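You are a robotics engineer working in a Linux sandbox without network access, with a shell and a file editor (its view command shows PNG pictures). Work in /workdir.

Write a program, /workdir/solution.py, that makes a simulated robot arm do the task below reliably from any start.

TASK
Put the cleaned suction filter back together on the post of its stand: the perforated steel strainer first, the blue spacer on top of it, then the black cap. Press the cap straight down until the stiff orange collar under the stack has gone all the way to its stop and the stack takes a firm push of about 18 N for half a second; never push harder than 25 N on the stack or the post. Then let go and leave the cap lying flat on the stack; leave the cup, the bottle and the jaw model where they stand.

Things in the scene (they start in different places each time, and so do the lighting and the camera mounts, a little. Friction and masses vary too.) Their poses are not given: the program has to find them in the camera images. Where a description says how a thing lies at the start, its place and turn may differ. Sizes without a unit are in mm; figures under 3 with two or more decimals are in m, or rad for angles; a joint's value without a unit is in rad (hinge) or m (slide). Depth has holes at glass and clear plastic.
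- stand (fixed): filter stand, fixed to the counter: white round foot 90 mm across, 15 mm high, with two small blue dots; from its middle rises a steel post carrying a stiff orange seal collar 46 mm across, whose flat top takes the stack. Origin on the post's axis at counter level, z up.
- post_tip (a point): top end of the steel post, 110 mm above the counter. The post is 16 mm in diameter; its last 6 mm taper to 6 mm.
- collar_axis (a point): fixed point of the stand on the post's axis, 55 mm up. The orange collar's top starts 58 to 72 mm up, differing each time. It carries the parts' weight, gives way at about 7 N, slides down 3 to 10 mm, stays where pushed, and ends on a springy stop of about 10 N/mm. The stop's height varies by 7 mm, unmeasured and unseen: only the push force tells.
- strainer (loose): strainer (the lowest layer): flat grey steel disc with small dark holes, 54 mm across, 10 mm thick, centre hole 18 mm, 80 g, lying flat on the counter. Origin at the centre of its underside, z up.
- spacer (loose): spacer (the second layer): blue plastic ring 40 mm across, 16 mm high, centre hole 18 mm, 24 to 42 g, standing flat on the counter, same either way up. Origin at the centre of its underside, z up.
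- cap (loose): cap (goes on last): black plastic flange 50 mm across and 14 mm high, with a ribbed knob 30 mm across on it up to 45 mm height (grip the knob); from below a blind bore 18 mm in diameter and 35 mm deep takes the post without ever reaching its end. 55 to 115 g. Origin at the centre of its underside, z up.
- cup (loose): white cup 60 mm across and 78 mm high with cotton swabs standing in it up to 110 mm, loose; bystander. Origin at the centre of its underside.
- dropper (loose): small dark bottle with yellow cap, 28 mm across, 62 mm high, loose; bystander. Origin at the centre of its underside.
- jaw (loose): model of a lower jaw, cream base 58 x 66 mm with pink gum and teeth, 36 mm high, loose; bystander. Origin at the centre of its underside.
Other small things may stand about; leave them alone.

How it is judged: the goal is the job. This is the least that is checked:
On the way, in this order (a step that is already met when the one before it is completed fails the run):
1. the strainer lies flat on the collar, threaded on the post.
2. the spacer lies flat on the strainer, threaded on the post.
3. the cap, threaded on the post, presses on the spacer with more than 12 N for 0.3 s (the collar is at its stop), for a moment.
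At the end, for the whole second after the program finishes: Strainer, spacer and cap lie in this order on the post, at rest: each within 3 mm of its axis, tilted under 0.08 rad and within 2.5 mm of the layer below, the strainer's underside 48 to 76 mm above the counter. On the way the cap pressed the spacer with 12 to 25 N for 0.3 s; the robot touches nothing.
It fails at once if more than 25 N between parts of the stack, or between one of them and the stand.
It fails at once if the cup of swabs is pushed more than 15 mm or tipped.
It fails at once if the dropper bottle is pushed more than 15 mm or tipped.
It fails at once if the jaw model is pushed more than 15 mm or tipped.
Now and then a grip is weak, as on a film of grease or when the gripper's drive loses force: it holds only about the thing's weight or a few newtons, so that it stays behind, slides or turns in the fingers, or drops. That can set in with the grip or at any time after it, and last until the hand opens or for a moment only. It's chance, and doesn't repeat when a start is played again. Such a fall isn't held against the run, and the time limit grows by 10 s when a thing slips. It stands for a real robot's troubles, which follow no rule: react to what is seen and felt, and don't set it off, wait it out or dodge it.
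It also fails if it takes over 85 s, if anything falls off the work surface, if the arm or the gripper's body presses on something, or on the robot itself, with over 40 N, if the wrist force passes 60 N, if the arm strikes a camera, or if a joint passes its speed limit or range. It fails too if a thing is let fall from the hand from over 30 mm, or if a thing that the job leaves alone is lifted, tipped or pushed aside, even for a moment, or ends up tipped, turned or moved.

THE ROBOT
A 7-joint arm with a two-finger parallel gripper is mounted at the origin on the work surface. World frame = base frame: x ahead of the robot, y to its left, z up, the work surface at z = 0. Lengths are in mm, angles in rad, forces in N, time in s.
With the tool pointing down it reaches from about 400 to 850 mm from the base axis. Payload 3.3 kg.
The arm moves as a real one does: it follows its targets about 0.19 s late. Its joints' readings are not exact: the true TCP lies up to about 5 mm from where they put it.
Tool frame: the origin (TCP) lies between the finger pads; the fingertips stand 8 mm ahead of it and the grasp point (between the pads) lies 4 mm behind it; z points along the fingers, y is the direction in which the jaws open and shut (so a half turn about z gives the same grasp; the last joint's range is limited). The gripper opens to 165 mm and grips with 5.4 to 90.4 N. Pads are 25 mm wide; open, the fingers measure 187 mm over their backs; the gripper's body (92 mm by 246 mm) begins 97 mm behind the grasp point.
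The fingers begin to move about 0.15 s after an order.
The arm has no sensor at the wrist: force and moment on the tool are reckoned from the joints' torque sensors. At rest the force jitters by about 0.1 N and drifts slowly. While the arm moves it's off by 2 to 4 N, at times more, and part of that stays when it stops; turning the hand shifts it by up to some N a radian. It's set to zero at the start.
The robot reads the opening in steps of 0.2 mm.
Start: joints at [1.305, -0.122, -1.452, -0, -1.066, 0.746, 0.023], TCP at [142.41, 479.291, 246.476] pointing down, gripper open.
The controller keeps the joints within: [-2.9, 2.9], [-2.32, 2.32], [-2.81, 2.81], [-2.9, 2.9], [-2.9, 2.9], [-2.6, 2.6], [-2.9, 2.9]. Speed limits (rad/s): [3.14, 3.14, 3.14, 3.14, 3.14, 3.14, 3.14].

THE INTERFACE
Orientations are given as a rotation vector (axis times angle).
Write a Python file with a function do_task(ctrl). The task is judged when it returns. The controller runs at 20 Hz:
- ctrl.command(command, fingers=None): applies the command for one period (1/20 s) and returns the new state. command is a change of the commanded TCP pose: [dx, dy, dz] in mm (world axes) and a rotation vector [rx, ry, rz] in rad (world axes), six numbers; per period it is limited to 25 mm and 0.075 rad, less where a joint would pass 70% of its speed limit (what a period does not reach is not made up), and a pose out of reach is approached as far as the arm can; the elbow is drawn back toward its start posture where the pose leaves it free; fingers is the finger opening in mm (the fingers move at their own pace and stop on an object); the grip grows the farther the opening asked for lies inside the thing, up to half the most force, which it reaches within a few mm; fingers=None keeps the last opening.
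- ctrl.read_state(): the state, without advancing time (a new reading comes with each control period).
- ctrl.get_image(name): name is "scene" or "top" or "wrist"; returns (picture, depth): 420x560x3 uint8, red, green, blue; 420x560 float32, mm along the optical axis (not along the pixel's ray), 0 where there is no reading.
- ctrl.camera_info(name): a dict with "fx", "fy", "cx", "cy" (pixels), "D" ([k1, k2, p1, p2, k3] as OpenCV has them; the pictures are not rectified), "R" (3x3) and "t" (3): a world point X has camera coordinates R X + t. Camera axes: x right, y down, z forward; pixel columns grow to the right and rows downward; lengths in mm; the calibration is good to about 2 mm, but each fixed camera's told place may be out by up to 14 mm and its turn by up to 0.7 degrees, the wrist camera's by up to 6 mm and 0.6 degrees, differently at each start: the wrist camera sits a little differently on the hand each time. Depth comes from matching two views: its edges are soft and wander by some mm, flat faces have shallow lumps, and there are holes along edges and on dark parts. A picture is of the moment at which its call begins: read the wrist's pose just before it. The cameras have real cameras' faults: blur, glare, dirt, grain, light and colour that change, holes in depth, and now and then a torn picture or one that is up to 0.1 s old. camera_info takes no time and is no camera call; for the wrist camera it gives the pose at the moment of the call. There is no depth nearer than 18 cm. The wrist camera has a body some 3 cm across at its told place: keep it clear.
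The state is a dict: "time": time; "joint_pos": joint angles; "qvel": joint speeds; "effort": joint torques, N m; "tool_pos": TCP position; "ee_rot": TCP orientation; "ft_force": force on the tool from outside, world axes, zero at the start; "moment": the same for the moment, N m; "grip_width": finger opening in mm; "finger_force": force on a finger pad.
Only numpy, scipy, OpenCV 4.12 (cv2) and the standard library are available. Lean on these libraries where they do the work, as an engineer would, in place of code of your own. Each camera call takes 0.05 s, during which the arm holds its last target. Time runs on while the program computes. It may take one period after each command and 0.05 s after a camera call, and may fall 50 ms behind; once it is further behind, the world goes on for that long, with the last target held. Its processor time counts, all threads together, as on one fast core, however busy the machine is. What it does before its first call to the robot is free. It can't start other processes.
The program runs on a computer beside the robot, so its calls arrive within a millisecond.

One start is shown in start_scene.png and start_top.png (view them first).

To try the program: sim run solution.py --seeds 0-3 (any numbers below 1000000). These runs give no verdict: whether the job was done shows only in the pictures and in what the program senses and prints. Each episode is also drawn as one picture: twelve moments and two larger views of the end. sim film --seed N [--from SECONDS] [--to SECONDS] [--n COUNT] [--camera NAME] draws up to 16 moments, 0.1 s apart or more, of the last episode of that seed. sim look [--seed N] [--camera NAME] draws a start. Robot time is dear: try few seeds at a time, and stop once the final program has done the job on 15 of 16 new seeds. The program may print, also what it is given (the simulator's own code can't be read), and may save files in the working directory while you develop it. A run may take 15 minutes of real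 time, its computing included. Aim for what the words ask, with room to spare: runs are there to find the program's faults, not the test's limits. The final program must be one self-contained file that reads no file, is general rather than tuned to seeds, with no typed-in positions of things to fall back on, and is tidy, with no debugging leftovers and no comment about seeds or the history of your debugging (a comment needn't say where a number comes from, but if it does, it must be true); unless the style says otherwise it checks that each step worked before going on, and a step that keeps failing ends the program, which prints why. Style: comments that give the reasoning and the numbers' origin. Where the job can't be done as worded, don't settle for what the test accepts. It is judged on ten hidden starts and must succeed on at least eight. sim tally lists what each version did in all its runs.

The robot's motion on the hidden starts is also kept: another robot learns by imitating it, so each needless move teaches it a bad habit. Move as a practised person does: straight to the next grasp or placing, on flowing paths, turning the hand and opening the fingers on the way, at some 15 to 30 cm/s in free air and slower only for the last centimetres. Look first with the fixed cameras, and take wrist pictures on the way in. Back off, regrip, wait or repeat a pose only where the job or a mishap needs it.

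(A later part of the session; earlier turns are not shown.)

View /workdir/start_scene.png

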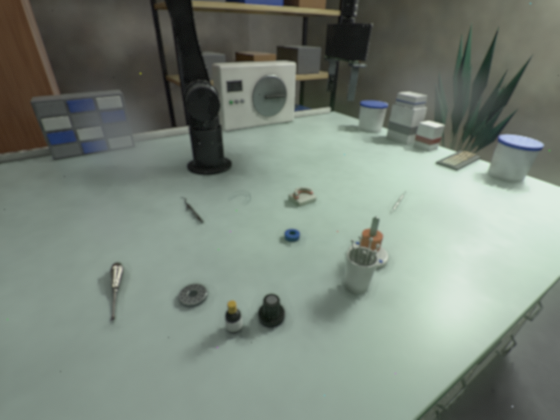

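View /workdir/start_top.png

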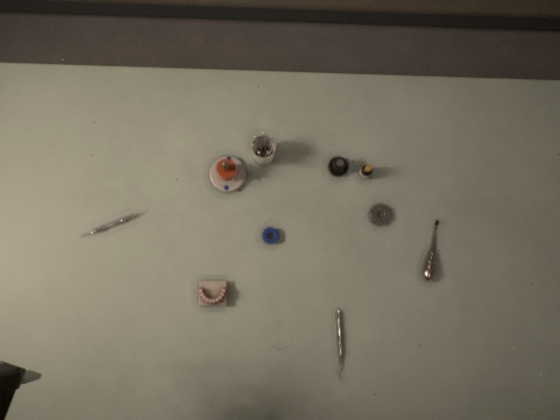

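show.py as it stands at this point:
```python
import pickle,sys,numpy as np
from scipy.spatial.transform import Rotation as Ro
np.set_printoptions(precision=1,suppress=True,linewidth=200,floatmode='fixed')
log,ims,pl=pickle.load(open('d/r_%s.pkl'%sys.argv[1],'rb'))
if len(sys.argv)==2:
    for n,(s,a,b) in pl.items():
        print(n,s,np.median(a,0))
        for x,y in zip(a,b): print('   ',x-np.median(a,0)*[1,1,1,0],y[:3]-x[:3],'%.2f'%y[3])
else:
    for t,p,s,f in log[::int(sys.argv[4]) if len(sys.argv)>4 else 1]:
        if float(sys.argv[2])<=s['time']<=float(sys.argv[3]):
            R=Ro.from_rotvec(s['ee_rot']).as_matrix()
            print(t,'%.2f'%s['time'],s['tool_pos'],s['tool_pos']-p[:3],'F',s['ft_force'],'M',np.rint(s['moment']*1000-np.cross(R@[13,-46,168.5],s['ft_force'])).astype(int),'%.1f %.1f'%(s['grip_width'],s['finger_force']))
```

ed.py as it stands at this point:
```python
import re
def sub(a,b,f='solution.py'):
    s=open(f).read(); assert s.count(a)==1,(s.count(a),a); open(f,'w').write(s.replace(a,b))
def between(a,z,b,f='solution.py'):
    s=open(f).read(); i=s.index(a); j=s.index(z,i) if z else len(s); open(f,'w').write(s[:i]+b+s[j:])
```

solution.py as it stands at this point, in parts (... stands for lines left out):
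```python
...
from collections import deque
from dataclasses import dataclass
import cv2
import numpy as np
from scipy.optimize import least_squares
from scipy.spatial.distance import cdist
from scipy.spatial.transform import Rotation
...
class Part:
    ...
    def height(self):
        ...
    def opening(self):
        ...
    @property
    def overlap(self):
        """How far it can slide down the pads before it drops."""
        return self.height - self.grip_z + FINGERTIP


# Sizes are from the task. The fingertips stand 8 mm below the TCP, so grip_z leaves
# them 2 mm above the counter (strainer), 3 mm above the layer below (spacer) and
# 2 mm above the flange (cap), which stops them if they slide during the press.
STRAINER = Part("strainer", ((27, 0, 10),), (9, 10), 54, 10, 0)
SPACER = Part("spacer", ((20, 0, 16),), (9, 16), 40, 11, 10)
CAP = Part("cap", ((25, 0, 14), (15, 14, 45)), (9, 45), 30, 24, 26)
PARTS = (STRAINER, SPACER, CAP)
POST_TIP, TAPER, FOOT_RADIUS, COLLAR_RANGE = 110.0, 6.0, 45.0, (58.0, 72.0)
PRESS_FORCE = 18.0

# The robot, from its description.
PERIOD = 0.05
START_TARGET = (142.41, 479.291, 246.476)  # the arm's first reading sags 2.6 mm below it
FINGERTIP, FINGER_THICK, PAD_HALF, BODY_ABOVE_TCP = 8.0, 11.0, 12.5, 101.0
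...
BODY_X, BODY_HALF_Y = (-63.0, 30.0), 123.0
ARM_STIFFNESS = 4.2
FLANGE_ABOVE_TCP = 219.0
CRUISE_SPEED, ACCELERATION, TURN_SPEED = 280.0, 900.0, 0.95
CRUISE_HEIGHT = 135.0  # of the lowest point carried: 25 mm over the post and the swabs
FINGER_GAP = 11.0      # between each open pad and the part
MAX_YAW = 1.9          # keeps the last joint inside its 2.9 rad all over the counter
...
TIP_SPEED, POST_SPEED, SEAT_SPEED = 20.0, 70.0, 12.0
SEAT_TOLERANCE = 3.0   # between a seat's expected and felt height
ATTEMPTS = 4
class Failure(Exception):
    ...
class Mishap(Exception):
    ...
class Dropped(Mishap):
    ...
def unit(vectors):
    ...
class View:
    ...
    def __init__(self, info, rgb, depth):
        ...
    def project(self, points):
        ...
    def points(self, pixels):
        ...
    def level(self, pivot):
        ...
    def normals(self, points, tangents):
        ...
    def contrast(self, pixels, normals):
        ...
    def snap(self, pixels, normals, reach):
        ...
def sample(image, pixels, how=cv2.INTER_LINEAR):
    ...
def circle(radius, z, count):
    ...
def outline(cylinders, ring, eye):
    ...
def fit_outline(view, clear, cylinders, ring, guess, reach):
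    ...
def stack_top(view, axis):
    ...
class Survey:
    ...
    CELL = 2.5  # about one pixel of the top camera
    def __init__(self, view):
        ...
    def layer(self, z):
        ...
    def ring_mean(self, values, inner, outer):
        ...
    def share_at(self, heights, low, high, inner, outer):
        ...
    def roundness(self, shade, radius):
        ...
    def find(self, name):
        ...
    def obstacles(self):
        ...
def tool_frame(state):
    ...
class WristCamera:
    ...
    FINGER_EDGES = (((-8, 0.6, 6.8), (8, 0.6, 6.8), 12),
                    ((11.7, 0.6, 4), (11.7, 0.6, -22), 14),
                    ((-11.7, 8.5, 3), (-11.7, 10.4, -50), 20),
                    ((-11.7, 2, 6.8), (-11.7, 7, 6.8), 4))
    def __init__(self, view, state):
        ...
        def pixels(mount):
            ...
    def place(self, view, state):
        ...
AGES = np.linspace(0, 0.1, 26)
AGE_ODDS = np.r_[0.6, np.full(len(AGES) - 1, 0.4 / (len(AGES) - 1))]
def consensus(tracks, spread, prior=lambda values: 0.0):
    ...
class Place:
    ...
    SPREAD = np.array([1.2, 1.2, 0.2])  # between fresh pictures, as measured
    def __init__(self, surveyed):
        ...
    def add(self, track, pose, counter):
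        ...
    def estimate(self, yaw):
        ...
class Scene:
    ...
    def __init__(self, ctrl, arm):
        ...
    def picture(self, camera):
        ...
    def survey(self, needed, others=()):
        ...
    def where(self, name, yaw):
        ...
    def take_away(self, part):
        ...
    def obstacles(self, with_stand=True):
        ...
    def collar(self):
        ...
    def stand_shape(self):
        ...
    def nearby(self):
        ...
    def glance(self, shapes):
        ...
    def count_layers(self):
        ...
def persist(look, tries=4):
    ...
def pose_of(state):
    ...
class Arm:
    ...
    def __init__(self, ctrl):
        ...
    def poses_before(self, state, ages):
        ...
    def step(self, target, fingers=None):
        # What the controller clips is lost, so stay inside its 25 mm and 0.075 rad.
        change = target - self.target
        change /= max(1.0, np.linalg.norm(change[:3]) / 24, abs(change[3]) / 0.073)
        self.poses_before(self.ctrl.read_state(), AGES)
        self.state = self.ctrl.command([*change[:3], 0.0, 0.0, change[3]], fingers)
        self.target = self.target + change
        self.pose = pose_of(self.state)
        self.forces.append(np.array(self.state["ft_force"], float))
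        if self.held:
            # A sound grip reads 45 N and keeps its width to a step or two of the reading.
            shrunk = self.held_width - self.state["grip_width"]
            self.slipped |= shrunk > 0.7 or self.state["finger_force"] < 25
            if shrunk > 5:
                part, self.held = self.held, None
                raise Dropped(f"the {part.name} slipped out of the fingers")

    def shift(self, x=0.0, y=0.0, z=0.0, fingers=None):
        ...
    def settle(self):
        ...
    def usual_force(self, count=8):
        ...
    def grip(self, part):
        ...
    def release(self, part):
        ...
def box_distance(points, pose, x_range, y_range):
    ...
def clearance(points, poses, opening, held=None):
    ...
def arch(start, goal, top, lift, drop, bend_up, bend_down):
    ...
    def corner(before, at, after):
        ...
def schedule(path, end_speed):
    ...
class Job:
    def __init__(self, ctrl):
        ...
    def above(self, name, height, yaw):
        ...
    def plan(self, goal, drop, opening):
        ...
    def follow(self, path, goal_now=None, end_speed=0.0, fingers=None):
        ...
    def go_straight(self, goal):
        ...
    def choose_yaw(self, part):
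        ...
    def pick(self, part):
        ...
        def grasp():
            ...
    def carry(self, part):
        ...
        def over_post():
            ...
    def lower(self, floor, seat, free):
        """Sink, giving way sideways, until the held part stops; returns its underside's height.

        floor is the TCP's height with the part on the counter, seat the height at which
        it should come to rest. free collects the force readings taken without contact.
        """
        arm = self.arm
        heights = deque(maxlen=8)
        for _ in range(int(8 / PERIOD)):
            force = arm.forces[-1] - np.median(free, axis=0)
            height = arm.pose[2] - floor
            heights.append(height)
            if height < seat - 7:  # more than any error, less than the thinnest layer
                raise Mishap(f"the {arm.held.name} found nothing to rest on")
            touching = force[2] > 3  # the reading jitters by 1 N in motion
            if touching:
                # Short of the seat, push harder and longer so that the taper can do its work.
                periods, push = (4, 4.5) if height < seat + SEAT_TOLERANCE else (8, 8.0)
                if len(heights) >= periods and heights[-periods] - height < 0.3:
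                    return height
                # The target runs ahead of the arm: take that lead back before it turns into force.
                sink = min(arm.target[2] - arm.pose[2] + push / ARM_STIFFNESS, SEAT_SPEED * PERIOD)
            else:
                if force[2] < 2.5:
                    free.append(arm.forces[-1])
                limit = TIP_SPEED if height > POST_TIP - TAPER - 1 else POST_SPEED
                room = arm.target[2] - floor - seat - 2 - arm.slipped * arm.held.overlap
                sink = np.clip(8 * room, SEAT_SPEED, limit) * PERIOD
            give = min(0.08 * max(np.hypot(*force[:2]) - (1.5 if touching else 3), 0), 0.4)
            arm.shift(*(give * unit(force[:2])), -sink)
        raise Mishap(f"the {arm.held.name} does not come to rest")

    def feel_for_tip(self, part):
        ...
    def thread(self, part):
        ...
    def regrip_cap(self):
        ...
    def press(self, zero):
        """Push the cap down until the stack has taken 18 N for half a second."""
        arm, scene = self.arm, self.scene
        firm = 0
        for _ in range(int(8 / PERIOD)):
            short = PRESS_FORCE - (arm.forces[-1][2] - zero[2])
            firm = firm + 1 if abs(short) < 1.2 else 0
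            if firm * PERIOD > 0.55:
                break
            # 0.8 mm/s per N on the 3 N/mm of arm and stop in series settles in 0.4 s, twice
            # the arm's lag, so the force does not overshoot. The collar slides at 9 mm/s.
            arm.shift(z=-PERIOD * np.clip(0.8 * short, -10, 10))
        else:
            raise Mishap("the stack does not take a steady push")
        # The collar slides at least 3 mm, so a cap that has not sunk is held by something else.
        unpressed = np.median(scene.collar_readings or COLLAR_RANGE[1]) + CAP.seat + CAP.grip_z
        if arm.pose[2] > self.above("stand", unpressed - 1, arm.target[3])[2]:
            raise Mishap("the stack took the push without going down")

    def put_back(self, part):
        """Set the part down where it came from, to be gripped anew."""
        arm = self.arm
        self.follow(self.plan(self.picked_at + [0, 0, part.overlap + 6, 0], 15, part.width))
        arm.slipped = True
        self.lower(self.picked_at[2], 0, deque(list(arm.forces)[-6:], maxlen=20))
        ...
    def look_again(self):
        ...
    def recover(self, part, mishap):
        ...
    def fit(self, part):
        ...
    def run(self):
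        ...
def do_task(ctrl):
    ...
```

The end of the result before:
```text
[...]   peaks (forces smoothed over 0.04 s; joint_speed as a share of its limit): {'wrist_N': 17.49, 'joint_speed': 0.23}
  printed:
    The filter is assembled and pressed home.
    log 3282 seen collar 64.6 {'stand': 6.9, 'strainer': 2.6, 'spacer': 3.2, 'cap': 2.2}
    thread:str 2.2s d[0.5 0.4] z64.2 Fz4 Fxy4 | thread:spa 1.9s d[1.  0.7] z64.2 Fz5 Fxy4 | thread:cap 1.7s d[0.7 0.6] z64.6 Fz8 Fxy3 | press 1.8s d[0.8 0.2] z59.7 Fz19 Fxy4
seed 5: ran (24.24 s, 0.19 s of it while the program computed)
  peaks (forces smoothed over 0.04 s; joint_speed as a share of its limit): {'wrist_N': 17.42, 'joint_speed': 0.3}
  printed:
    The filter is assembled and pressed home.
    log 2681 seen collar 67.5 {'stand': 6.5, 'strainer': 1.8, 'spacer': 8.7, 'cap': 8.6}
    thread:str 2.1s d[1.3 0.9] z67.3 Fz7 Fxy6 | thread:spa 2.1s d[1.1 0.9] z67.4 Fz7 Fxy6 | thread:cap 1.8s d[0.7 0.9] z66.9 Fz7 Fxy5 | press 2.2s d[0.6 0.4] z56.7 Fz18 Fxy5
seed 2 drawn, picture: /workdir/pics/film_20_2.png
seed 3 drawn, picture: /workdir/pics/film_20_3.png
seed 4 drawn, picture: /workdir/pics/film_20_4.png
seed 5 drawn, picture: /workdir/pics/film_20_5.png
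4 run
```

```bash
cd /workdir; python3 show.py 7376 17.7 19.5 2; python3 show.py 7376 24.8 28 2; echo; python3 show.py 2681 | head -22; python3 show.py 2681 0 30 | grep thread:str
```

View /workdir/pics/film_20_3.png

```text
pick:cap 17.71 [588.7   4.2  29.8] [-0.4  0.1  4.3] F [-0.2 -2.0 -0.2] M [214  11  40] 52.1 0.0
pick:cap 17.81 [589.0   4.2  27.2] [-0.0  0.1  1.7] F [ 0.3 -2.9 -0.4] M [271  38  20] 46.2 0.0
pick:cap 17.91 [589.2   4.3  26.6] [0.2 0.2 1.0] F [ 0.2 -2.4  0.6] M [208 -15   1] 29.6 45.2
carry:cap 18.01 [589.2   4.3  26.6] [ 0.2  0.2 -0.3] F [ 0.1 -2.0  1.6] M [280 -21  30] 29.4 45.2
carry:cap 18.11 [589.3   4.3  26.5] [ 0.3  0.2 -9.2] F [ 0.3 -3.0  0.7] M [375  60  19] 28.7 34.1
carry:cap 18.21 [588.0   4.2  27.5] [ -0.5  -0.5 -26.1] F [ 0.9 -3.7 -3.4] M [224 143   0] 28.7 29.5
carry:cap 18.31 [584.8   4.1  38.2] [  0.0  -4.7 -39.5] F [-0.2 -3.6 -6.9] M [  0 -18  45] 28.7 29.4
carry:cap 18.41 [585.5   5.7  58.4] [  8.7 -12.0 -40.9] F [ 0.2 -5.9 -6.0] M [247 -33  45] 28.7 29.4
carry:cap 18.51 [582.8  11.4  82.0] [ 18.0 -19.5 -45.9] F [ 2.8 -5.7 -3.4] M [384 256 -97] 28.7 29.4
carry:cap 18.61 [573.9  21.6 107.4] [ 24.8 -26.8 -41.9] F [ 2.6 -2.9 -4.6] M [  12  214 -137] 28.7 29.4
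carry:cap 18.76 [553.5  45.6 143.2] [ 30.7 -32.0 -26.5] F [ 0.0 -3.5 -1.2] M [270 -67  40] 28.7 29.4
carry:cap 18.91 [530.9  74.1 168.2] [ 35.7 -34.2 -12.3] F [ 1.3 -4.4  0.0] M [436 112  -8] 28.7 29.4
carry:cap 19.06 [503.4 104.1 181.5] [ 36.2 -35.3  -4.3] F [-0.6 -2.7 -2.2] M [276 -74 148] 28.7 29.4
carry:cap 19.21 [474.1 135.2 188.0] [ 34.9 -35.3   0.7] F [ 1.3 -2.8 -0.5] M [284 152 -23] 28.7 29.4
carry:cap 19.36 [446.1 165.8 190.3] [ 31.1 -31.6   4.5] F [-0.3 -4.6 -2.7] M [378 -46 100] 28.7 29.4
thread:cap 24.81 [395.8 219.2 110.6] [0.6 0.2 0.9] F [ 0.7 -1.5  3.6] M [ 658 -314   58] 28.7 29.4
thread:cap 24.91 [395.8 219.2 110.3] [0.6 0.2 1.0] F [ 0.3 -1.0  3.7] M [ 607 -358   81] 28.7 29.4
thread:cap 25.01 [395.8 219.2 110.1] [0.6 0.2 1.0] F [ 0.7 -0.4  4.2] M [ 571 -307   65] 28.7 29.4
thread:cap 25.11 [395.8 219.2 109.9] [0.6 0.2 1.0] F [0.2 0.7 4.3] M [ 457 -354   66] 28.7 29.4
press 25.21 [395.8 219.2 109.8] [0.7 0.2 1.4] F [0.5 0.2 4.5] M [ 524 -323   47] 28.7 29.4
press 25.31 [395.8 219.2 109.4] [0.7 0.2 2.0] F [ 1.0 -0.7  4.3] M [ 596 -276   34] 28.7 29.4
press 25.41 [395.8 219.2 108.7] [0.7 0.2 2.3] F [ 0.4 -0.7  4.7] M [ 622 -327   69] 28.7 29.4
press 25.51 [395.8 219.2 107.9] [0.7 0.2 2.5] F [ 0.5 -1.5  6.5] M [ 750 -328   64] 28.7 29.9
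press 25.61 [395.9 219.2 107.6] [0.7 0.2 3.0] F [-0.0 -2.0  8.8] M [ 847 -324   82] 28.7 30.0
press 25.71 [395.9 219.2 107.2] [0.8 0.1 3.2] F [-0.7 -3.0 13.2] M [1119 -330  118] 28.7 29.9
press 25.81 [396.0 219.2 107.0] [0.8 0.1 3.2] F [-0.8 -2.1 14.8] M [1051 -332  104] 28.7 29.8
press 25.91 [396.0 219.2 106.9] [0.9 0.1 3.2] F [-0.7 -2.8 16.2] M [1199 -337  101] 28.7 29.7
press 26.01 [396.0 219.2 106.8] [0.9 0.1 3.2] F [-0.6 -2.3 15.8] M [1111 -345   89] 28.7 29.6
press 26.11 [396.0 219.2 106.8] [0.9 0.1 3.3] F [-0.6 -2.1 16.3] M [1112 -366   89] 28.7 29.5
press 26.21 [396.0 219.2 106.8] [0.9 0.1 3.3] F [-0.6 -2.1 16.4] M [1127 -371   92] 28.7 29.5
press 26.31 [396.0 219.2 106.8] [0.9 0.1 3.3] F [-0.7 -2.0 16.3] M [1117 -380   95] 28.7 29.5
press 26.41 [396.0 219.2 106.8] [0.9 0.1 3.3] F [-0.7 -2.0 16.9] M [1131 -378  102] 28.7 29.5
run 26.51 [396.0 219.2 106.7] [ 0.9  0.1 -0.0] F [-0.5 -1.8 16.7] M [1088 -362   86] 28.7 29.5
run 26.61 [396.0 219.2 106.7] [ 0.9  0.1 -0.0] F [-0.6 -1.8 16.7] M [1107 -383   88] 28.7 29.4
run 26.71 [395.1 214.2 106.7] [ 0.0 -4.9 -1.5] F [-3.6 -9.1 16.7] M [ 922 -380   83] 44.5 10.1
run 26.81 [394.1 211.1 106.9] [ -1.0  -7.9 -10.0] F [ -1.0 -11.6  13.5] M [ 659 -406 -122] 50.9 8.6
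run 26.91 [393.6 211.9 109.3] [ -1.5  -7.2 -24.5] F [ 1.9 -5.9 -2.7] M [ 389  151 -115] 51.9 0.0

stand [517.5  82.5] [514.2  79.3   1.5   0.3]
    [ 1.4  1.1 -0.2  0.3] [-212.9  117.5  205.4] 0.79
    [ 0.6  0.9 -0.2  0.3] [-191.7   79.0  199.5] 0.72
    [ 0.3  1.1 -0.0  1.0] [-171.8   37.8  194.1] 0.67
    [ 0.1  1.0 -0.0  1.0] [-152.4   -4.7  187.4] 0.60
    [-0.2  0.7 -0.0  1.0] [-132.7  -40.2  178.7] 0.54
    [-0.1  0.0  0.0  0.3] [-113.6  -71.1  171.8] 0.47
    [ 0.1 -1.4  0.2  0.3] [ -53.5 -170.4  146.6] 0.29
    [-0.5 -1.1  0.4  1.0] [ -29.6 -205.1  136.0] 0.23
    [ 0.0 -2.2  0.2  0.2] [  -7.6 -238.3  124.0] 0.17
    [-1.6 -0.8  0.5  0.9] [  14.9 -273.3  109.4] 0.11
    [-0.3 -0.6  0.4  0.3] [  21.6 -114.6  145.7] -0.01
strainer [ 565.0 -267.5] [ 573.0 -266.9    1.8    0.3]
    [-0.4  1.1 -0.2  0.3] [-132.6  206.7  156.0] 0.35
    [ 0.0 -0.2 -0.0  0.3] [-112.3  174.5  146.5] 0.29
    [0.2 0.2 0.1 1.0] [-89.1 139.8 136.0] 0.23
    [-0.0 -0.5  0.0  0.3] [-66.4 106.2 123.9] 0.17
spacer [ 635.0 -115.0] [ 638.7 -113.0    2.0    0.9]
    [-1.1 -0.2  0.0  0.3] [-94.6  34.7 143.3] -0.01
    [-1.2 -0.1 -0.0  0.3] [-102.2   77.2  145.7] -0.01
    [-0.9  0.7 -0.0  1.0] [-108.8  116.3  146.2] -0.01
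    [-0.4  1.1  0.0  0.9] [-116.0  154.3  144.6] -0.01
thread:strainer 6.54 [514.2  78.3 134.2] [ 0.3 -0.9  7.5] F [ 3.9 -3.7  0.2] M [-894 -737  -26] 52.1 45.2
thread:strainer 6.59 [513.8  78.9 132.5] [-0.2 -0.3  6.8] F [ 4.5 -4.0  0.1] M [-797 -771   52] 52.1 45.2
thread:strainer 6.64 [513.5  79.1 130.9] [-0.4 -0.2  6.1] F [ 5.4 -4.1  0.1] M [-758 -898  188] 52.1 45.2
thread:strainer 6.69 [513.5  79.1 129.3] [-0.4 -0.2  5.6] F [ 4.7 -3.4  1.5] M [-808 -958  167] 52.1 45.2
thread:strainer 6.74 [513.7  79.0 127.9] [-0.2 -0.3  5.2] F [ 4.1 -3.3  1.4] M [-745 -864  125] 52.1 45.2
thread:strainer 6.79 [513.8  79.0 126.5] [-0.1 -0.2  4.8] F [ 5.3 -2.8  0.1] M [-546 -870  321] 52.1 45.2
thread:strainer 6.84 [514.0  79.0 125.2] [ 0.1 -0.2  4.5] F [ 4.1 -2.3 -0.9] M [-307 -553  247] 52.1 45.2
thread:strainer 6.89 [514.1  79.1 124.0] [ 0.2 -0.2  4.3] F [ 2.6 -1.8  0.6] M [-480 -547  108] 52.1 45.2
thread:strainer 6.94 [514.3  79.1 122.8] [ 0.4 -0.2  4.1] F [ 4.3 -0.5 -0.4] M [-163 -651  471] 52.1 45.2
thread:strainer 6.99 [514.4  79.1 121.6] [ 0.5 -0.1  3.9] F [ 3.1 -1.4 -1.0] M [-219 -400  210] 52.1 45.2
thread:strainer 7.04 [514.6  79.1 120.5] [ 0.7 -0.1  3.8] F [ 3.5 -2.7  0.1] M [-536 -590   98] 52.1 45.2
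thread:strainer 7.09 [514.6  79.1 119.4] [ 0.7 -0.1  3.7] F [ 3.7 -3.6  1.0] M [-757 -705   -8] 52.1 45.2
thread:strainer 7.14 [514.5  79.1 118.4] [ 0.5 -0.1  3.7] F [ 4.6 -3.3 -0.1] M [-574 -755  187] 52.1 45.2
thread:strainer 7.19 [514.5  79.2 117.4] [ 0.6 -0.1  3.7] F [ 3.9 -2.0  1.8] M [-471 -777  106] 52.1 45.2
thread:strainer 7.24 [515.0  79.4 116.7] [1.1 0.1 4.0] F [ 3.4 -1.3  3.4] M [-391 -653  -33] 52.1 45.2
thread:strainer 7.29 [515.4  79.6 116.0] [1.5 0.3 1.2] F [ 3.5 -0.7  0.3] M [-187 -357 -107] 52.1 45.2
thread:strainer 7.34 [515.3  79.8 115.0] [1.4 0.5 1.2] F [4.5 0.1 0.9] M [-431 -774   13] 52.1 45.2
thread:strainer 7.39 [515.2  79.9 114.7] [1.3 0.6 1.9] F [5.7 0.0 0.1] M [-248 -751  111] 52.1 45.2
thread:strainer 7.44 [515.2  79.9 114.4] [1.3 0.6 5.1] F [4.7 0.6 1.1] M [-179 -703   70] 52.1 45.2
thread:strainer 7.49 [515.2  79.9 113.8] [1.3 0.6 8.0] F [6.2 1.7 2.1] M [-115 -944  343] 52.1 45.2
thread:strainer 7.54 [515.3  79.9 112.4] [ 1.3  0.6 10.1] F [5.2 1.8 2.2] M [-105 -839  192] 52.1 45.2
thread:strainer 7.59 [515.3  79.9 110.1] [ 1.3  0.5 11.3] F [5.2 0.4 1.3] M [-196 -708  -38] 52.1 45.2
thread:strainer 7.64 [515.3  80.0 107.3] [ 1.3  0.5 12.0] F [6.8 2.5 0.6] M [ 106 -819  328] 52.1 45.2
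thread:strainer 7.69 [515.3  80.0 104.1] [ 1.2  0.4 12.3] F [ 5.5 -0.2  2.6] M [-525 -926 -201] 52.1 45.2
thread:strainer 7.74 [515.3  80.0 100.8] [ 1.2  0.4 12.5] F [7.1 2.4 2.3] M [ -174 -1096   244] 52.1 45.2
thread:strainer 7.79 [515.2  80.0  97.4] [ 1.1  0.4 11.9] F [5.3 2.8 2.0] M [  -9 -759   44] 52.1 45.2
thread:strainer 7.84 [515.2  80.1  93.9] [ 1.1  0.4 10.2] F [8.1 0.6 0.9] M [ -229 -1025    78] 52.1 45.2
thread:strainer 7.89 [515.2  80.1  90.7] [1.0 0.4 8.0] F [6.9 3.0 2.9] M [ -193 -1128   213] 52.1 45.2
thread:strainer 7.94 [515.2  80.1  88.0] [1.0 0.4 5.9] F [7.9 2.5 1.5] M [  -92 -1085   269] 52.1 45.2
thread:strainer 7.99 [515.2  80.2  85.9] [0.9 0.4 4.4] F [8.7 1.6 0.9] M [ -136 -1120   282] 52.1 45.2
thread:strainer 8.04 [515.2  80.2  84.4] [0.9 0.4 3.4] F [7.6 2.1 2.1] M [ -188 -1112   242] 52.1 45.2
thread:strainer 8.09 [515.2  80.2  83.2] [0.9 0.4 2.9] F [7.2 3.5 3.2] M [ -109 -1161   343] 52.1 45.2
thread:strainer 8.14 [515.2  80.2  82.3] [0.8 0.3 2.6] F [6.5 3.2 2.6] M [  -77 -1019   255] 52.1 45.2
thread:strainer 8.19 [515.2  80.2  81.6] [0.8 0.3 2.5] F [6.8 2.1 3.2] M [ -267 -1108   146] 52.1 45.2
thread:strainer 8.24 [515.2  80.2  80.9] [0.8 0.4 2.4] F [6.9 1.6 1.5] M [-140 -945  108] 52.1 45.2
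thread:strainer 8.29 [515.2  80.2  80.3] [0.9 0.4 2.4] F [7.3 1.5 0.9] M [ -86 -906  141] 52.1 45.2
thread:strainer 8.34 [515.2  80.2  79.7] [0.9 0.4 2.4] F [7.3 1.9 4.0] M [ -212 -1188   214] 52.1 45.2
thread:strainer 8.39 [515.2  80.2  79.4] [0.9 0.4 2.7] F [8.5 1.0 5.8] M [  -12 -1243   313] 52.1 45.2
thread:strainer 8.44 [515.2  80.2  79.2] [0.8 0.4 0.9] F [7.3 1.8 7.5] M [  220 -1130   311] 52.1 45.2
thread:strainer 8.49 [515.2  80.2  79.0] [0.8 0.4 0.9] F [8.0 2.4 7.6] M [  344 -1206   477] 52.1 45.2
thread:strainer 8.54 [515.2  80.2  79.0] [0.8 0.4 1.1] F [7.9 2.5 7.8] M [  289 -1235   465] 52.1 45.2
thread:strainer 8.59 [515.2  80.2  79.0] [0.8 0.4 1.1] F [8.0 2.4 7.7] M [  326 -1241   490] 52.1 45.2
```

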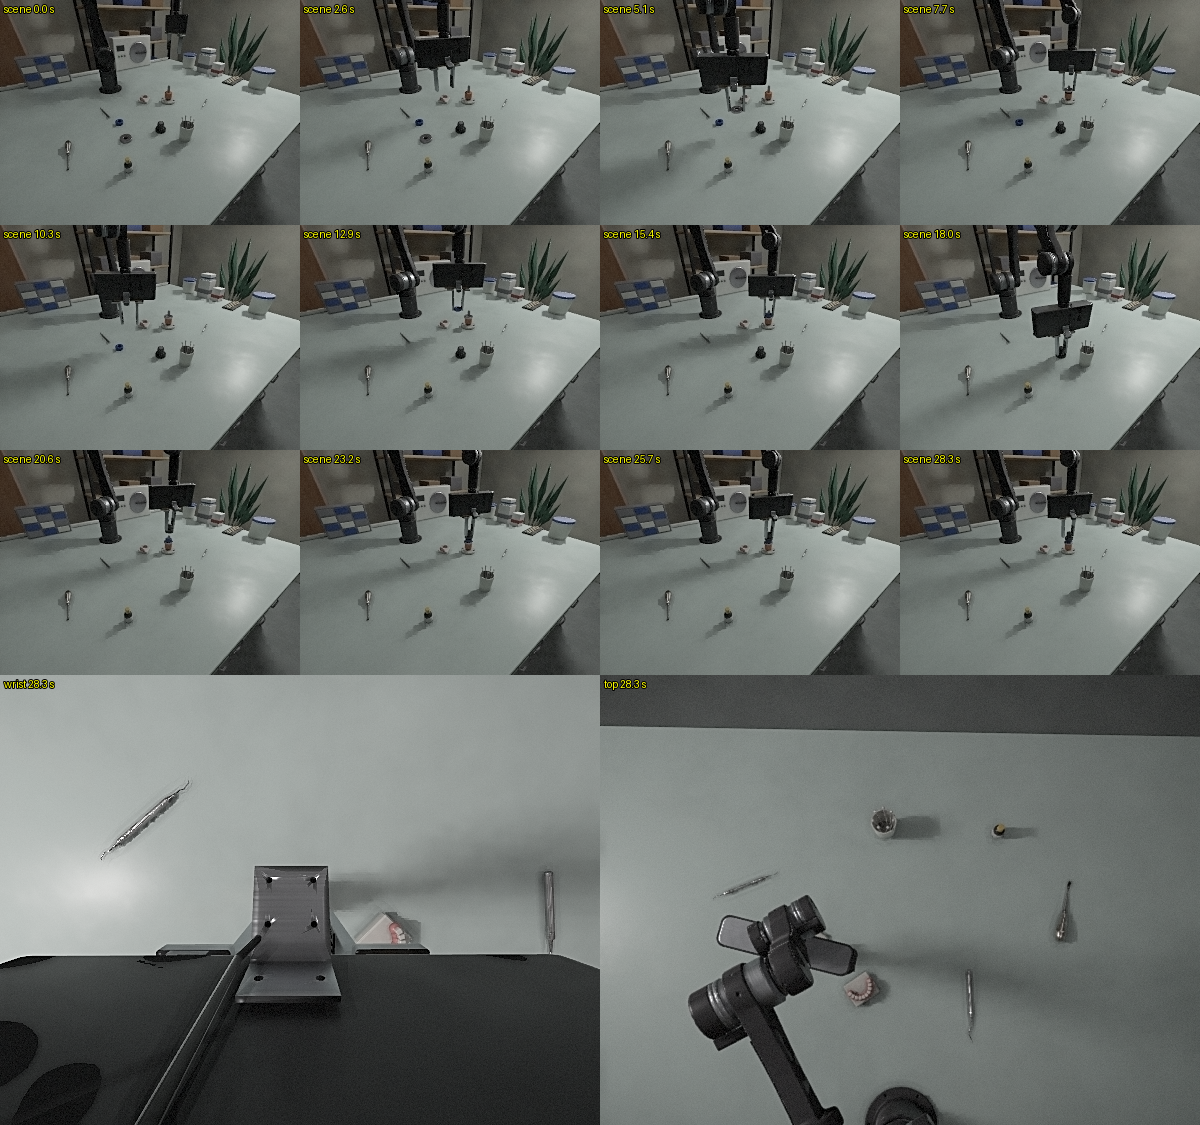

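```bash
cd /workdir; cat > grips.py <<'E'
import pickle,sys,numpy as np
for k in sys.argv[1:]:
    log=pickle.load(open('d/r_%s.pkl'%k,'rb'))[0];print(k,end='');last=None
    for t,p,s,f in log:
        if t[:3] in('car','thr','pre'):
            c=(s['grip_width'],s['finger_force'])
            if last is None: print('\n  ',t,end=' ')
            if last is None or abs(c[0]-last[0])>.3 or abs(c[1]-last[1])>3: print('%s%.2f:%.1f/%.0f'%(t[0],s['time'],*c),end=' ');last=c
        else: last=None
    print()
E
python3 grips.py 1663 7376 3282 2681; python3 show.py 7376 23.6 24.8 2;python3 show.py 3282 21.5 25 2; sim film --seed 3 --from 17.8 --to 19 --n 6 --camera scene
```

```text
1663
   carry:strainer c4.09:53.2/45 
   carry:spacer c9.59:39.1/45 
   carry:cap c15.79:29.4/45 
7376
   carry:strainer c4.26:52.6/45 
   carry:spacer c11.41:38.6/45 
   carry:cap c18.01:29.4/45 c18.11:28.7/34 c18.16:28.7/30 t24.06:28.7/35 t24.11:28.7/31 
3282
   carry:strainer c4.00:52.1/45 
   carry:spacer c11.25:39.1/45 
   carry:cap c18.25:29.3/45 
2681
   carry:strainer c4.54:52.1/45 
   carry:spacer c11.04:38.6/45 
   carry:cap c16.74:28.9/45 
thread:cap 23.61 [395.9 219.2 116.1] [0.2 0.3 2.2] F [ 1.7 -1.2 -2.0] M [457  34   9] 28.7 29.4
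thread:cap 23.71 [395.9 219.2 114.9] [0.2 0.3 2.2] F [ 0.3  0.7 -0.1] M [382 -82  68] 28.7 29.4
thread:cap 23.81 [395.9 219.2 113.9] [0.2 0.3 2.4] F [-1.2 -0.6  2.1] M [ 593 -276  172] 28.7 29.4
thread:cap 23.91 [395.9 219.2 113.1] [0.4 0.2 0.7] F [-1.1 -1.1  2.3] M [ 649 -264  170] 28.7 29.4
thread:cap 24.01 [395.9 219.1 112.8] [0.5 0.2 0.9] F [-0.6 -0.7  3.2] M [ 673 -209  147] 28.7 29.4
thread:cap 24.11 [395.9 219.2 112.5] [0.5 0.3 0.9] F [ 0.6 -0.4  3.2] M [ 640 -138   58] 28.7 30.6
thread:cap 24.21 [395.9 219.2 112.3] [0.5 0.3 1.0] F [-0.5 -0.3  4.8] M [ 693 -281  119] 28.7 29.7
thread:cap 24.31 [395.9 219.2 112.0] [0.6 0.2 0.9] F [-0.8  0.4  4.8] M [ 614 -367  125] 28.7 29.4
thread:cap 24.41 [395.9 219.2 111.7] [0.7 0.2 0.9] F [0.1 0.3 5.0] M [ 605 -294   80] 28.7 29.4
thread:cap 24.51 [395.8 219.2 111.4] [0.7 0.2 0.9] F [ 0.8 -0.9  4.8] M [ 658 -257   44] 28.7 29.5
thread:cap 24.61 [395.8 219.2 111.1] [0.6 0.2 0.9] F [ 1.2 -1.1  4.7] M [ 670 -252   38] 28.7 29.4
thread:cap 24.71 [395.8 219.2 110.8] [0.6 0.2 0.9] F [ 0.5 -1.3  4.8] M [ 696 -327   79] 28.7 29.4
thread:cap 21.50 [527.8 275.9 117.6] [0.7 0.6 2.5] F [4.9 9.5 0.9] M [ 188 -183  384] 29.3 45.2
thread:cap 21.60 [527.8 275.9 116.5] [0.7 0.6 2.6] F [4.1 9.9 5.2] M [ 394 -384  482] 29.3 45.2
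thread:cap 21.70 [527.8 275.9 116.2] [0.7 0.4 0.9] F [4.2 9.8 9.1] M [ 537 -539  464] 29.3 45.2
thread:cap 21.80 [527.8 275.9 116.2] [0.6 0.2 1.0] F [4.4 9.7 9.5] M [ 535 -530  461] 29.3 45.2
press 21.90 [527.8 275.9 116.0] [0.6 0.2 1.7] F [4.2 9.3 9.3] M [ 537 -531  446] 29.3 45.2
press 22.00 [527.8 276.0 115.8] [0.6 0.2 2.3] F [4.8 9.4 8.3] M [ 455 -411  435] 29.3 45.2
press 22.10 [527.8 276.0 115.2] [0.6 0.2 2.6] F [4.5 8.6 8.0] M [ 472 -432  386] 29.3 45.2
press 22.20 [527.8 276.0 114.4] [0.6 0.2 2.7] F [4.4 8.7 7.9] M [ 449 -422  394] 29.3 45.2
press 22.30 [527.8 276.0 113.5] [0.6 0.2 2.8] F [4.6 9.6 7.0] M [ 376 -350  457] 29.3 45.2
press 22.40 [527.8 276.0 112.6] [0.6 0.2 2.9] F [4.9 9.3 8.4] M [ 442 -411  413] 29.3 45.2
press 22.50 [527.9 276.0 112.2] [0.7 0.2 3.4] F [ 3.3  8.2 11.0] M [ 495 -372  423] 29.3 45.2
press 22.60 [528.0 275.9 111.9] [0.7 0.2 3.7] F [ 2.9  7.4 13.4] M [ 587 -406  391] 29.3 45.2
press 22.70 [528.0 275.9 111.7] [0.7 0.2 3.9] F [ 2.9  7.2 14.9] M [ 589 -378  383] 29.3 45.2
press 22.80 [528.0 275.9 111.5] [0.8 0.2 4.1] F [ 2.2  7.5 16.2] M [ 641 -397  432] 29.3 45.2
press 22.90 [528.0 275.9 111.4] [0.8 0.2 4.3] F [ 3.1  7.0 17.0] M [ 676 -397  353] 29.3 45.2
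press 23.00 [528.0 275.9 111.4] [0.8 0.2 4.4] F [ 3.0  7.1 17.6] M [ 704 -394  359] 29.3 45.2
press 23.10 [528.0 275.9 111.3] [0.8 0.2 4.5] F [ 3.2  7.0 18.8] M [ 763 -473  352] 29.3 45.2
press 23.20 [528.0 275.9 111.3] [0.8 0.2 4.5] F [ 2.7  6.8 19.2] M [ 803 -487  366] 29.3 45.2
press 23.30 [528.0 275.9 111.3] [0.8 0.2 4.5] F [ 2.4  6.8 19.6] M [ 815 -539  373] 29.3 45.2
press 23.40 [528.0 275.9 111.3] [0.8 0.2 4.5] F [ 2.3  6.7 19.6] M [ 818 -527  369] 29.3 45.2
press 23.50 [528.0 275.9 111.3] [0.8 0.2 4.4] F [ 2.3  6.9 19.7] M [ 804 -539  367] 29.3 45.2
press 23.60 [528.0 275.9 111.3] [0.8 0.2 4.4] F [ 2.5  6.7 19.6] M [ 812 -514  370] 29.3 45.2
run 23.70 [528.0 275.9 111.3] [ 0.8  0.2 -0.0] F [ 2.3  6.8 19.6] M [ 805 -525  363] 29.3 45.2
run 23.80 [527.7 275.2 110.6] [ 0.4 -0.6 -0.6] F [4.4 4.2 5.8] M [ -15 -132  158] 35.0 3.6
run 23.90 [525.9 269.9 110.5] [-1.4 -5.9 -5.3] F [1.6 4.4 9.1] M [512 -27 489] 49.4 3.9
run 24.00 [525.3 269.0 111.2] [ -2.0  -6.7 -18.0] F [1.4 4.5 4.3] M [  57 -196  449] 51.7 1.6
run 24.10 [524.2 272.1 116.4] [ -3.1  -3.7 -29.8] F [ 3.2  4.5 -4.1] M [-253  274  192] 51.9 0.0
run 24.20 [525.8 274.9 130.3] [ -1.5  -0.8 -27.5] F [ 3.1  4.9 -2.0] M [-181  226  234] 52.1 0.0
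run 24.30 [527.1 275.6 145.7] [ -0.1  -0.2 -18.1] F [ 3.0  5.3 -1.0] M [-147  179  256] 52.1 0.0
run 24.40 [527.6 275.9 156.7] [ 0.4  0.1 -8.6] F [ 4.8  5.0 -0.0] M [-90 146 140] 52.1 0.0
run 24.50 [527.5 276.0 162.2] [ 0.2  0.2 -3.1] F [ 2.8  6.3 -2.9] M [-276  322  358] 52.1 0.0
run 24.60 [527.1 275.9 164.0] [-0.1  0.2 -1.2] F [ 2.9  6.5 -1.0] M [-157  145  364] 52.1 0.0
picture: /workdir/pics/part_0_3.png
```

```bash
cd /workdir; python3 - <<'E'
from ed import *
sub("(9, 45), 30, 24, 26)","(9, 45), 30, 26, 26)")
sub("(9, 16), 40, 11, 10)","(9, 16), 40, 11.5, 10)")
sub("3 mm above the layer below (spacer) and\n# 2 mm above the flange","3.5 mm above the layer below (spacer) and\n# 4 mm above the flange")
sub('self.state["finger_force"] < 25','self.state["finger_force"] < 35')
sub("""                limit = TIP_SPEED if height > POST_TIP - TAPER - 1 else POST_SPEED
                room = arm.target[2] - floor - seat - 2 - arm.slipped * arm.held.overlap
                sink = np.clip(8 * room, SEAT_SPEED, limit) * PERIOD
""","""                # Slow over the taper, and all the way if the part may hang lower than thought.
                limit = TIP_SPEED if height > POST_TIP - TAPER - 1 or arm.slipped else POST_SPEED
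                sink = np.clip(8 * (arm.target[2] - floor - seat - 2), SEAT_SPEED, limit) * PERIOD
""")
sub("""            raise Mishap("the stack took the push without going down")
""","""            raise Mishap("the stack took the push without going down")
        # Ease off first: opened under load, the fingers spring onto the flange and drag on it.
        arm.step(np.r_[arm.target[:2], arm.pose[2], arm.target[3]])
        for _ in range(10):
            if arm.forces[-1][2] - zero[2] < PRESS_FORCE / 2:
                break
            arm.shift(z=SEAT_SPEED * PERIOD)
""")
E
cat > inj_off.py <<'E'
def _setup(r):
    if not hasattr(Job,'_ab'): Job._ab=Job.above
    def above(self,name,h,yaw):
        p=Job._ab(self,name,h,yaw)
        if name=='stand' and self.arm.held: p[:2]+={'strainer':(-7,6),'spacer':(3,3.5),'cap':(5,-7.5)}[self.arm.held.name]
        return p
    Job.above=above
E
cat solution.py wrap.py inj_off.py > dev_off.py; sim run dev_off.py --seeds 6-7
```

```text
seed 6: ran (45.14 s, 0.54 s of it while the program computed)
  peaks (forces smoothed over 0.04 s; joint_speed as a share of its limit): {'wrist_N': 13.4, 'joint_speed': 0.25}
  printed:
    Mishap: the strainer sits on the post's tip.
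    Mishap: the strainer sits on the post's tip.
    Mishap: the strainer sits on the post's tip.
    Mishap: the strainer sits on the post's tip.
    Stopped: the strainer is not in place after 4 attempts.
    log 8880 seen collar 65.0 {'stand': 8.4, 'strainer': 4.6, 'spacer': 8.1, 'cap': 8.2}
    thread:str 1.4s d[-0.2 -0.2] z0.0 Fz0 Fxy3 | thread:str 5.7s d[ 5.9 16.6] z0.0 Fz5 Fxy4 | thread:str 1.5s d[-0.  -0.2] z0.0 Fz1 Fxy3 | thread:str 1.5s d[-0.1 -0.2] z0.0 Fz1 Fxy2
seed 7: ran (65.43 s, 0.47 s of it while the program computed)
  peaks (forces smoothed over 0.04 s; joint_speed as a share of its limit): {'wrist_N': 10.35, 'joint_speed': 0.24}
  printed:
    Mishap: the spacer found nothing to rest on.
    Mishap: the strainer slipped out of the fingers.
    Mishap: the strainer sits on the post's tip.
    Mishap: the strainer sits on the post's tip.
    Mishap: the strainer sits on the post's tip.
    Stopped: the strainer is not in place after 4 attempts.
    log 8933 seen collar 59.5 {'stand': 8.7, 'strainer': 3.0, 'spacer': 8.4, 'cap': 10.0}
    thread:str 7.5s d[-17.4   7.4] z0.0 Fz1 Fxy5 | thread:spa 2.4s d[-1.1 -2.7] z0.0 Fz3 Fxy6 | thread:str 7.2s d[ 19.3 -32. ] z0.0 Fz0 Fxy3 | thread:str 7.0s d[-2.7 -3.7] z0.0 Fz1 Fxy6 | thread:str 5.4s d[ 25.5 -17.7] z0.0 Fz1 Fxy5
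    weak 77 ('thread:strainer', 8.69, 26.9) ('carry:strainer', 27.12, 0.0)
seed 6 drawn, picture: /workdir/pics/film_22_6.png
seed 7 drawn, picture: /workdir/pics/film_22_7.png
2 run
```

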